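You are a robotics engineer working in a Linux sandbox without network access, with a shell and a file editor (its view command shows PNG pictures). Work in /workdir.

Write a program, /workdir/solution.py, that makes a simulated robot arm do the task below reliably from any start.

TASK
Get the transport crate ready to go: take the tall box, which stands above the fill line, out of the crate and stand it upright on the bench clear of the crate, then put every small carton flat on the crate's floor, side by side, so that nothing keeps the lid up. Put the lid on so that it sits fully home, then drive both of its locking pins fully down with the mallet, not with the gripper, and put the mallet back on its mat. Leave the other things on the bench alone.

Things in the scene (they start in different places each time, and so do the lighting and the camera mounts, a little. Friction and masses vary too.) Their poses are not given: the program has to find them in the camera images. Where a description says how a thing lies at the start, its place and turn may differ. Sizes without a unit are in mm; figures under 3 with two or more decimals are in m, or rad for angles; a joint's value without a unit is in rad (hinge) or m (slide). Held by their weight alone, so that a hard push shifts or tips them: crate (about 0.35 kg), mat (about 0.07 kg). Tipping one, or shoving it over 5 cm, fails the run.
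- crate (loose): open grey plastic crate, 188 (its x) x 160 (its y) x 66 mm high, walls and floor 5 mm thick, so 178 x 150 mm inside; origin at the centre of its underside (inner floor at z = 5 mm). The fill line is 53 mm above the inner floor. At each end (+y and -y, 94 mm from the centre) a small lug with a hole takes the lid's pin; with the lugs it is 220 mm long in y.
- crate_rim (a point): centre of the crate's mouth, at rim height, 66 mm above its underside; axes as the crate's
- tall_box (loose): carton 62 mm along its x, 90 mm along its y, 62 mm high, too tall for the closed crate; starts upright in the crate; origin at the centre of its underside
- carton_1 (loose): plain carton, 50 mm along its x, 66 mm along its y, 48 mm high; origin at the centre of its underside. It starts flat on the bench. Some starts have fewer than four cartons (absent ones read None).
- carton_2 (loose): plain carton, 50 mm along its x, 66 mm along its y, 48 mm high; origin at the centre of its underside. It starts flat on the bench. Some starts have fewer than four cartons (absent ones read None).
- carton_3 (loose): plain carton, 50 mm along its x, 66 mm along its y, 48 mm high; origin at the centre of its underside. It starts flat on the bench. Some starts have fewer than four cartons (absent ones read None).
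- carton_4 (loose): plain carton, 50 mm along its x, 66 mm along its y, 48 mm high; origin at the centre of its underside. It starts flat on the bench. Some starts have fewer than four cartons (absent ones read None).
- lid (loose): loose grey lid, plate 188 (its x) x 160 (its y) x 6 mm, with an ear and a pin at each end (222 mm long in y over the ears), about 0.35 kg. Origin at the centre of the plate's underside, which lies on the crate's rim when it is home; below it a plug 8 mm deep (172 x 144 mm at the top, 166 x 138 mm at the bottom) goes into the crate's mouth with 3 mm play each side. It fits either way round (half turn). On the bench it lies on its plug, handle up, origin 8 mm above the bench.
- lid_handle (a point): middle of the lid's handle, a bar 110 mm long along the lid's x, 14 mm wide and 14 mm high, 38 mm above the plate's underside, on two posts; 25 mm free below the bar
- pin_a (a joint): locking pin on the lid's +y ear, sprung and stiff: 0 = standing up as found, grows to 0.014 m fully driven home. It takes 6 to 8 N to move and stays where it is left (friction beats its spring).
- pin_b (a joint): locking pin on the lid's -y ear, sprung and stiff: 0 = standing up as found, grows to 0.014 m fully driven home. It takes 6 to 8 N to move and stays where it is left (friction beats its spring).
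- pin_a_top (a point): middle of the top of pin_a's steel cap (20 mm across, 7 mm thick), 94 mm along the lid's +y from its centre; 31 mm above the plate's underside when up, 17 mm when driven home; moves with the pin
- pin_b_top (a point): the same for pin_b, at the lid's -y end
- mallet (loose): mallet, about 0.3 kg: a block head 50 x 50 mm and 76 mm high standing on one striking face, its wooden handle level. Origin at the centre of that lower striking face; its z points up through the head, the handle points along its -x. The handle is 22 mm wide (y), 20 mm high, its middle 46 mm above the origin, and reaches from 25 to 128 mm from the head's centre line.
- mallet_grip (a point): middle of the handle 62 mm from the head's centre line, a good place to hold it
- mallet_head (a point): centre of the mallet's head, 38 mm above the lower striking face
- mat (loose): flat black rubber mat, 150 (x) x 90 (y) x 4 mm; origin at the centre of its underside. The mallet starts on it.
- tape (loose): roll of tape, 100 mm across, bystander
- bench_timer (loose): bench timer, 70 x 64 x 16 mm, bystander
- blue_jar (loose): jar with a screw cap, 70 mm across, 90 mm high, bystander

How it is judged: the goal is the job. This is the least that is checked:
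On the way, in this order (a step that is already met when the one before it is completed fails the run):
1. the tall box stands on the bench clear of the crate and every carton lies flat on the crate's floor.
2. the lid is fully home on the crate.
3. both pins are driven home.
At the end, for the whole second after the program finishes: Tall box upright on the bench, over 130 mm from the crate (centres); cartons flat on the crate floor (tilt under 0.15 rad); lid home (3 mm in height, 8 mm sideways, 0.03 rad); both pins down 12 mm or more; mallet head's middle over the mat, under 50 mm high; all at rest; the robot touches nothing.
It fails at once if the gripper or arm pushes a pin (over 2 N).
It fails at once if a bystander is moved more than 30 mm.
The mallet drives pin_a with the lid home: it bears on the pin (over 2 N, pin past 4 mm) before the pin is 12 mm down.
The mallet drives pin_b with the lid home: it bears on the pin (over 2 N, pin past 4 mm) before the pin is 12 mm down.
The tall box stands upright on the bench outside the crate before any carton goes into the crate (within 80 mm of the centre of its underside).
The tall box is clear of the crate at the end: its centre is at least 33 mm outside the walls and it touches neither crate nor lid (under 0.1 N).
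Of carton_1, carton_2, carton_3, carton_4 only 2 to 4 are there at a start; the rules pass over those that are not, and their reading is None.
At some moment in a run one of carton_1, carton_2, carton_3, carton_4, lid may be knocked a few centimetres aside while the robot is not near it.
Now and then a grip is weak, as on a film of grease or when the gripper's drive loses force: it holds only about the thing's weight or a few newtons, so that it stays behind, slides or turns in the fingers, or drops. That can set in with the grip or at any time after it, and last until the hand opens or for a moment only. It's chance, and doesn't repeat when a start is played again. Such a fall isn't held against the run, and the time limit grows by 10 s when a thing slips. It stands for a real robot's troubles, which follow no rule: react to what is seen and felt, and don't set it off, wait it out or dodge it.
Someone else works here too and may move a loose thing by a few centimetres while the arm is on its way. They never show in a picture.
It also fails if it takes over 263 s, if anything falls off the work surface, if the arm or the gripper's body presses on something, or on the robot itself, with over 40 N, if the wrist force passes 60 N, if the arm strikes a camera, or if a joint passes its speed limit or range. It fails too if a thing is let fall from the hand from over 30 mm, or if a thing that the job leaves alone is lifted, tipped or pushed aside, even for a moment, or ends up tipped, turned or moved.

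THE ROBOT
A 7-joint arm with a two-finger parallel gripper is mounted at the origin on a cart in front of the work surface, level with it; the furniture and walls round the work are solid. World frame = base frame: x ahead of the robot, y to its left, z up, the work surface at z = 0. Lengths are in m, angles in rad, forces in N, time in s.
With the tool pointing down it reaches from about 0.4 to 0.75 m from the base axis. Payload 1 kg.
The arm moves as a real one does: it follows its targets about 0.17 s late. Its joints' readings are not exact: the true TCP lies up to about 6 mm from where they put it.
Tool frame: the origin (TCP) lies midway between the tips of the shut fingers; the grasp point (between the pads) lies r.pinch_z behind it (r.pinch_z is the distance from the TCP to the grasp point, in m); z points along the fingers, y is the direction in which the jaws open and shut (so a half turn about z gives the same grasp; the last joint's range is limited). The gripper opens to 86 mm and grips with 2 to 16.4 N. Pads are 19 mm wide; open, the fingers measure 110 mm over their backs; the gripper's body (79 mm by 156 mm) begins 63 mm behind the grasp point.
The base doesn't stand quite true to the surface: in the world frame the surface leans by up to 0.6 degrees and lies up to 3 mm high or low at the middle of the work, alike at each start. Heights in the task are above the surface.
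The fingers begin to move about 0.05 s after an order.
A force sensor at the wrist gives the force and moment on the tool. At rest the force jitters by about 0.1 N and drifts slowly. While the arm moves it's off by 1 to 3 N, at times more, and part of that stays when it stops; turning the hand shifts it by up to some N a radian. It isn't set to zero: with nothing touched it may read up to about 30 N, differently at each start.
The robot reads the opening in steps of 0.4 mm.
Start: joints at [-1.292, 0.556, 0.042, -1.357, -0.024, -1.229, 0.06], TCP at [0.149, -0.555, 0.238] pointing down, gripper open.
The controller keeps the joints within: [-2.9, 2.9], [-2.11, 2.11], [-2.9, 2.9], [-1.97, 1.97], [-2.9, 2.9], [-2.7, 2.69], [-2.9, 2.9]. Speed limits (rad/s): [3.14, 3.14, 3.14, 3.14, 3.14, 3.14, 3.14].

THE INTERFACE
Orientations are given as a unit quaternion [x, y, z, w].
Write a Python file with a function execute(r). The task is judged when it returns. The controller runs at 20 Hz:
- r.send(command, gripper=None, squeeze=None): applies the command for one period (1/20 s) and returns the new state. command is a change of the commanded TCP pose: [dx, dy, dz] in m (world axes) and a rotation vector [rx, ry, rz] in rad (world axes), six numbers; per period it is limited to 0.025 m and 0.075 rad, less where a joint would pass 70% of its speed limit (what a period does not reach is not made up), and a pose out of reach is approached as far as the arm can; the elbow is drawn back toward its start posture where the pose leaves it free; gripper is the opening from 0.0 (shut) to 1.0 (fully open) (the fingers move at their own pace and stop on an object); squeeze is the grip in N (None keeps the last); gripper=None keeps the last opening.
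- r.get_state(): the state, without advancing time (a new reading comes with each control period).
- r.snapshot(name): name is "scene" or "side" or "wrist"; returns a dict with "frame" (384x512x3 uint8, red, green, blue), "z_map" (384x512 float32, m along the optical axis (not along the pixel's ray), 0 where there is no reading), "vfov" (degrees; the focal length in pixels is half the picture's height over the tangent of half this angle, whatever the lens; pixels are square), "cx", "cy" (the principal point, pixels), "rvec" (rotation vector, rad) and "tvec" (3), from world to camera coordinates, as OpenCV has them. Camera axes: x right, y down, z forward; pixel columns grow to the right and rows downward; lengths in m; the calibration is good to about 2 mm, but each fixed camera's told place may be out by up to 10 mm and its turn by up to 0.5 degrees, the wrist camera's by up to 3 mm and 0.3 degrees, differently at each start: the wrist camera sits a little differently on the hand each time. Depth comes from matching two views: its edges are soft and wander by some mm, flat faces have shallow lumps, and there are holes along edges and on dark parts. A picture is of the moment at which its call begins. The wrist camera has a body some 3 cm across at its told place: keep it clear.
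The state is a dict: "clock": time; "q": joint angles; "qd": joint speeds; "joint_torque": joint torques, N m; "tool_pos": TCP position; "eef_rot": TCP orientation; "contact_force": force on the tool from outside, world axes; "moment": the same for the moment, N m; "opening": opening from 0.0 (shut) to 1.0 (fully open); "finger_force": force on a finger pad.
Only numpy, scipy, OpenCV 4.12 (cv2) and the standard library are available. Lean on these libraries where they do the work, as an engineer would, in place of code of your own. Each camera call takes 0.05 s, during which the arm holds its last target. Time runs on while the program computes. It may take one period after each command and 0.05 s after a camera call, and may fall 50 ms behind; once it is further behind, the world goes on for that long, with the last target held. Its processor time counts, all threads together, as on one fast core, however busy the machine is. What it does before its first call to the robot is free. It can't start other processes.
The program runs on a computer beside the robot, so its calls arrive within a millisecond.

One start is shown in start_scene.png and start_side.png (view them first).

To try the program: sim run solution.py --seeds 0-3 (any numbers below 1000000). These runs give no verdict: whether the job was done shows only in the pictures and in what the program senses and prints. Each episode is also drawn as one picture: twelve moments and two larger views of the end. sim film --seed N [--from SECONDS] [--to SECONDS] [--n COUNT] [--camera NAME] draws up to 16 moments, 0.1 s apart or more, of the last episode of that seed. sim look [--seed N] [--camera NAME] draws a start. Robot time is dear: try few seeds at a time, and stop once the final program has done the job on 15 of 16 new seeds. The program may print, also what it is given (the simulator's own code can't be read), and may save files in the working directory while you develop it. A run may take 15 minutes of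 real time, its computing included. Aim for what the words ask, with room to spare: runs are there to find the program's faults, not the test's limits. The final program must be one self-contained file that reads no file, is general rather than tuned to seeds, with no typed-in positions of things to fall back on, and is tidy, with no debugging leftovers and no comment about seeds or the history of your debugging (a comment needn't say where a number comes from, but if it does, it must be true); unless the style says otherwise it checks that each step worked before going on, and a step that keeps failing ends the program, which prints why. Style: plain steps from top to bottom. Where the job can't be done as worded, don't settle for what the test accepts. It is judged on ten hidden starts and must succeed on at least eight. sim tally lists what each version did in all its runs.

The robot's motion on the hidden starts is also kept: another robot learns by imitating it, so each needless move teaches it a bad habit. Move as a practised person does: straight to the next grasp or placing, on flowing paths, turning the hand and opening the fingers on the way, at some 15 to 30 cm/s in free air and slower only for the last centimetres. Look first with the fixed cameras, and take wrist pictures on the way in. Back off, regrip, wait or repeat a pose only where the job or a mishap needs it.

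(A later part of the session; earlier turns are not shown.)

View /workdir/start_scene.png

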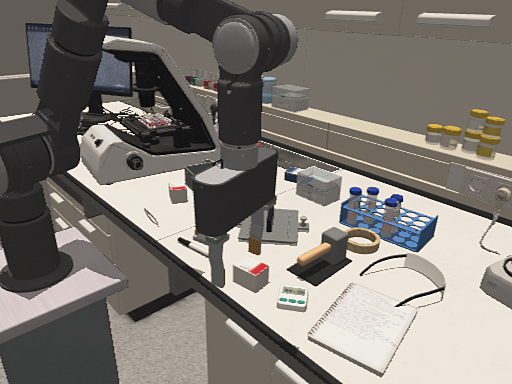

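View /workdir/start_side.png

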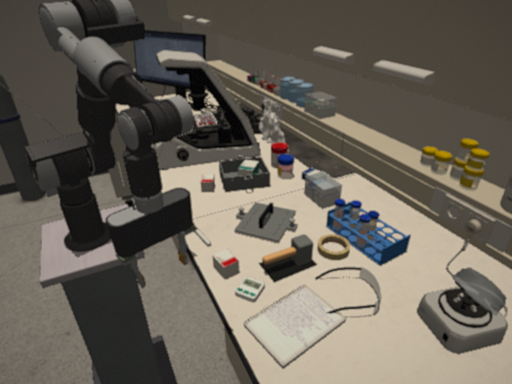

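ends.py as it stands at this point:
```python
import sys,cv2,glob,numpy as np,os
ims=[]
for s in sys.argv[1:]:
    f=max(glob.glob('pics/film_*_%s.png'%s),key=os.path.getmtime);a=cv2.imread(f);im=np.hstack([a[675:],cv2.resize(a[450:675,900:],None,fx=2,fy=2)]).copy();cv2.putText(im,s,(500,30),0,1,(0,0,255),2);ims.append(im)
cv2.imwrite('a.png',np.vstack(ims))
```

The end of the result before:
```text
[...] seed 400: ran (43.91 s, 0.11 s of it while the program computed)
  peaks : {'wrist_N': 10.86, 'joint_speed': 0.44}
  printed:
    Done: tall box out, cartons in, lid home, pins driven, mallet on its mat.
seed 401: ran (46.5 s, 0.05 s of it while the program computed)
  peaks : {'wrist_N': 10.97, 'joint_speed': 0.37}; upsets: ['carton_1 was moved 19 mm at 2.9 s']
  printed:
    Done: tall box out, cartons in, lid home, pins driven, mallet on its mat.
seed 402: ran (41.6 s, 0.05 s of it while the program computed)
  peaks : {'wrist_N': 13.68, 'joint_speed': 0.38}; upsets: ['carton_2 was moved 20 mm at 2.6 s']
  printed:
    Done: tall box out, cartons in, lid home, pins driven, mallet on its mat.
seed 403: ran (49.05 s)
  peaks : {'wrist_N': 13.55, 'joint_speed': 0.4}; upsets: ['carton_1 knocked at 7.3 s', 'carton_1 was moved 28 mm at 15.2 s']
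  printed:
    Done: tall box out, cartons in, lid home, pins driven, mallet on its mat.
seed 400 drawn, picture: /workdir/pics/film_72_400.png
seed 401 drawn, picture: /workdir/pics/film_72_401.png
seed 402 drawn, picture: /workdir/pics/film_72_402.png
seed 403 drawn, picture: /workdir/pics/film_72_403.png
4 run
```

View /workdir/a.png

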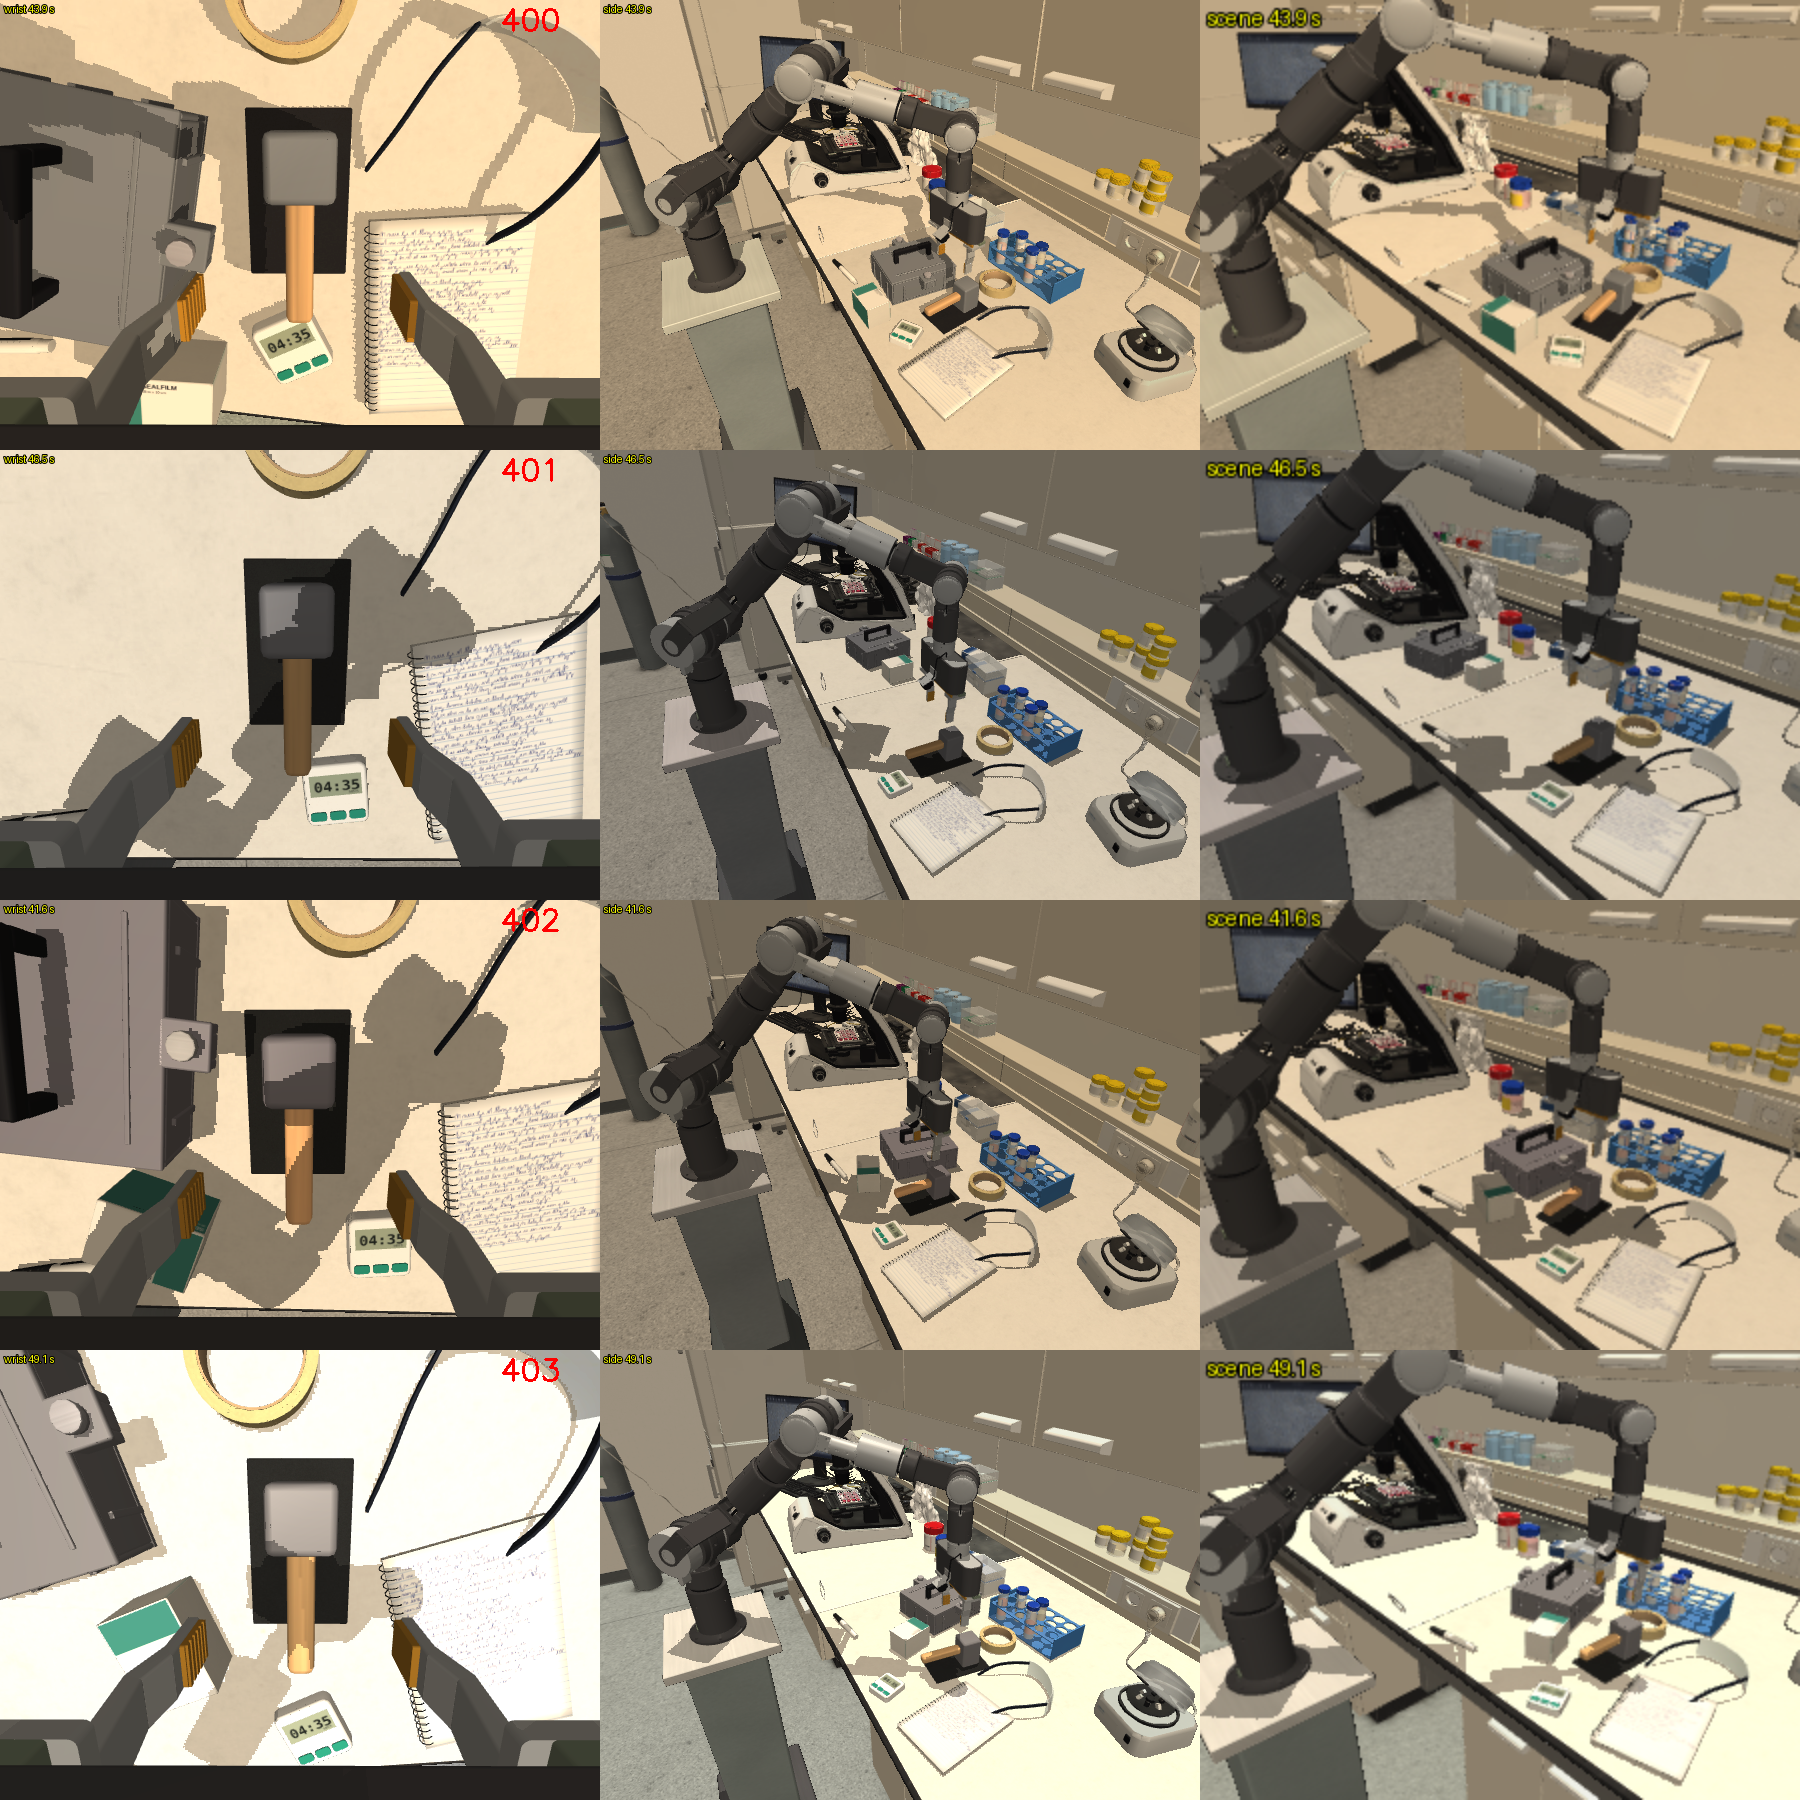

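```bash
cd /workdir && sim run solution.py --seeds 404-407 | sed 's/(forces smoothed.*limit)//'; python3 ends.py 404 405 406 407
```

View /workdir/a.png

```text
seed 404: ran (55.91 s, 0.11 s of it while the program computed)
  peaks : {'wrist_N': 13.86, 'joint_speed': 0.43}; upsets: ['carton_1 was moved 27 mm at 3.2 s']
  printed:
    19.2 s: the grip on the carton did not hold
    Done: tall box out, cartons in, lid home, pins driven, mallet on its mat.
seed 405: ran (49.85 s, 0.05 s of it while the program computed)
  peaks : {'wrist_N': 14.57, 'joint_speed': 0.42}
  printed:
    Done: tall box out, cartons in, lid home, pins driven, mallet on its mat.
seed 406: ran (53.32 s, 0.12 s of it while the program computed)
  peaks : {'wrist_N': 14.05, 'joint_speed': 0.42}; upsets: ['lid knocked at 21.7 s']
  printed:
    Done: tall box out, cartons in, lid home, pins driven, mallet on its mat.
seed 407: ran (51.76 s, 0.06 s of it while the program computed)
  peaks : {'wrist_N': 12.48, 'joint_speed': 0.43}; upsets: ['carton_4 knocked at 41.6 s']
  printed:
    Done: tall box out, cartons in, lid home, pins driven, mallet on its mat.
seed 404 drawn, picture: /workdir/pics/film_76_404.png
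seed 405 drawn, picture: /workdir/pics/film_76_405.png
seed 406 drawn, picture: /workdir/pics/film_76_406.png
seed 407 drawn, picture: /workdir/pics/film_76_407.png
4 run
```

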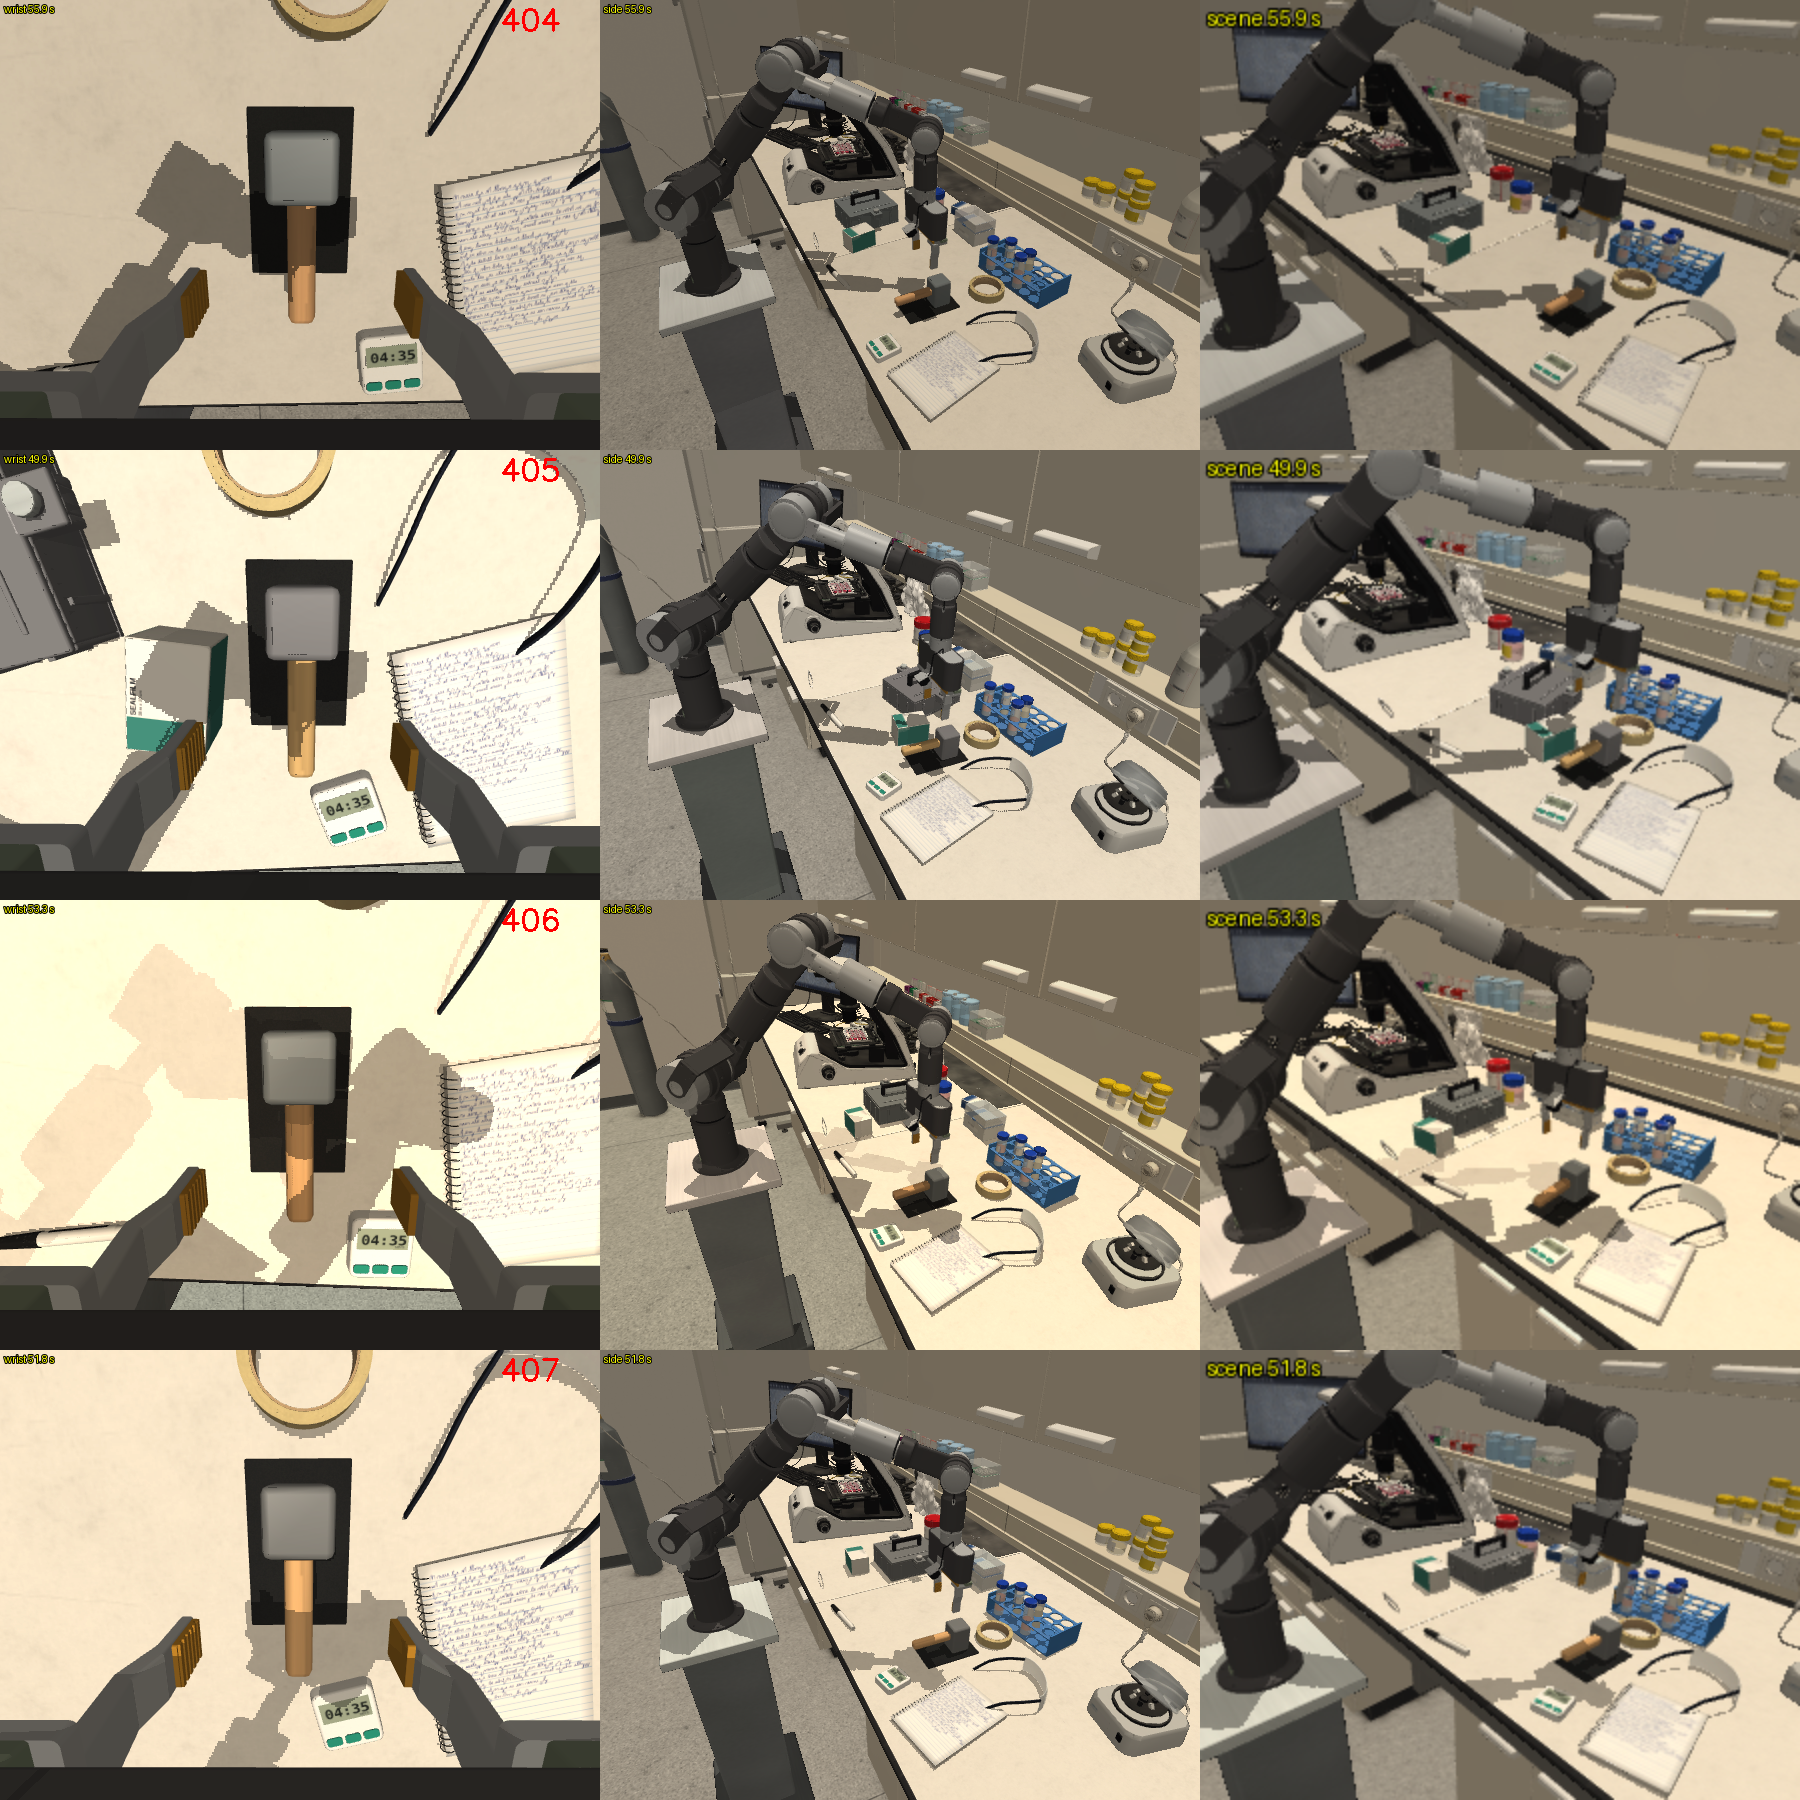

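```bash
cd /workdir && sim run solution.py --seeds 408-411 | sed 's/(forces smoothed.*limit)//'; python3 ends.py 408 409 410 411
```

View /workdir/a.png

```text
seed 408: ran (62.8 s, 0.05 s of it while the program computed)
  peaks : {'wrist_N': 13.24, 'joint_speed': 0.41}; upsets: ['carton_1 was moved 26 mm at 1.1 s', 'carton_3 knocked at 32.2 s']
  printed:
    40.0 s: the lid slipped out of the fingers
    Done: tall box out, cartons in, lid home, pins driven, mallet on its mat.
seed 409: ran (54.75 s, 0.05 s of it while the program computed)
  peaks : {'wrist_N': 11.36, 'joint_speed': 0.43}
  printed:
    Done: tall box out, cartons in, lid home, pins driven, mallet on its mat.
seed 410: ran (46.46 s, 0.06 s of it while the program computed)
  peaks : {'wrist_N': 14.37, 'joint_speed': 0.36}
  printed:
    Done: tall box out, cartons in, lid home, pins driven, mallet on its mat.
seed 411: ran (50.61 s, 0.11 s of it while the program computed)
  peaks : {'wrist_N': 14.33, 'joint_speed': 0.43}; upsets: ['carton_2 was moved 29 mm at 2.6 s', 'carton_3 knocked at 13.9 s']
  printed:
    Done: tall box out, cartons in, lid home, pins driven, mallet on its mat.
seed 408 drawn, picture: /workdir/pics/film_80_408.png
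seed 409 drawn, picture: /workdir/pics/film_80_409.png
seed 410 drawn, picture: /workdir/pics/film_80_410.png
seed 411 drawn, picture: /workdir/pics/film_80_411.png
4 run
```

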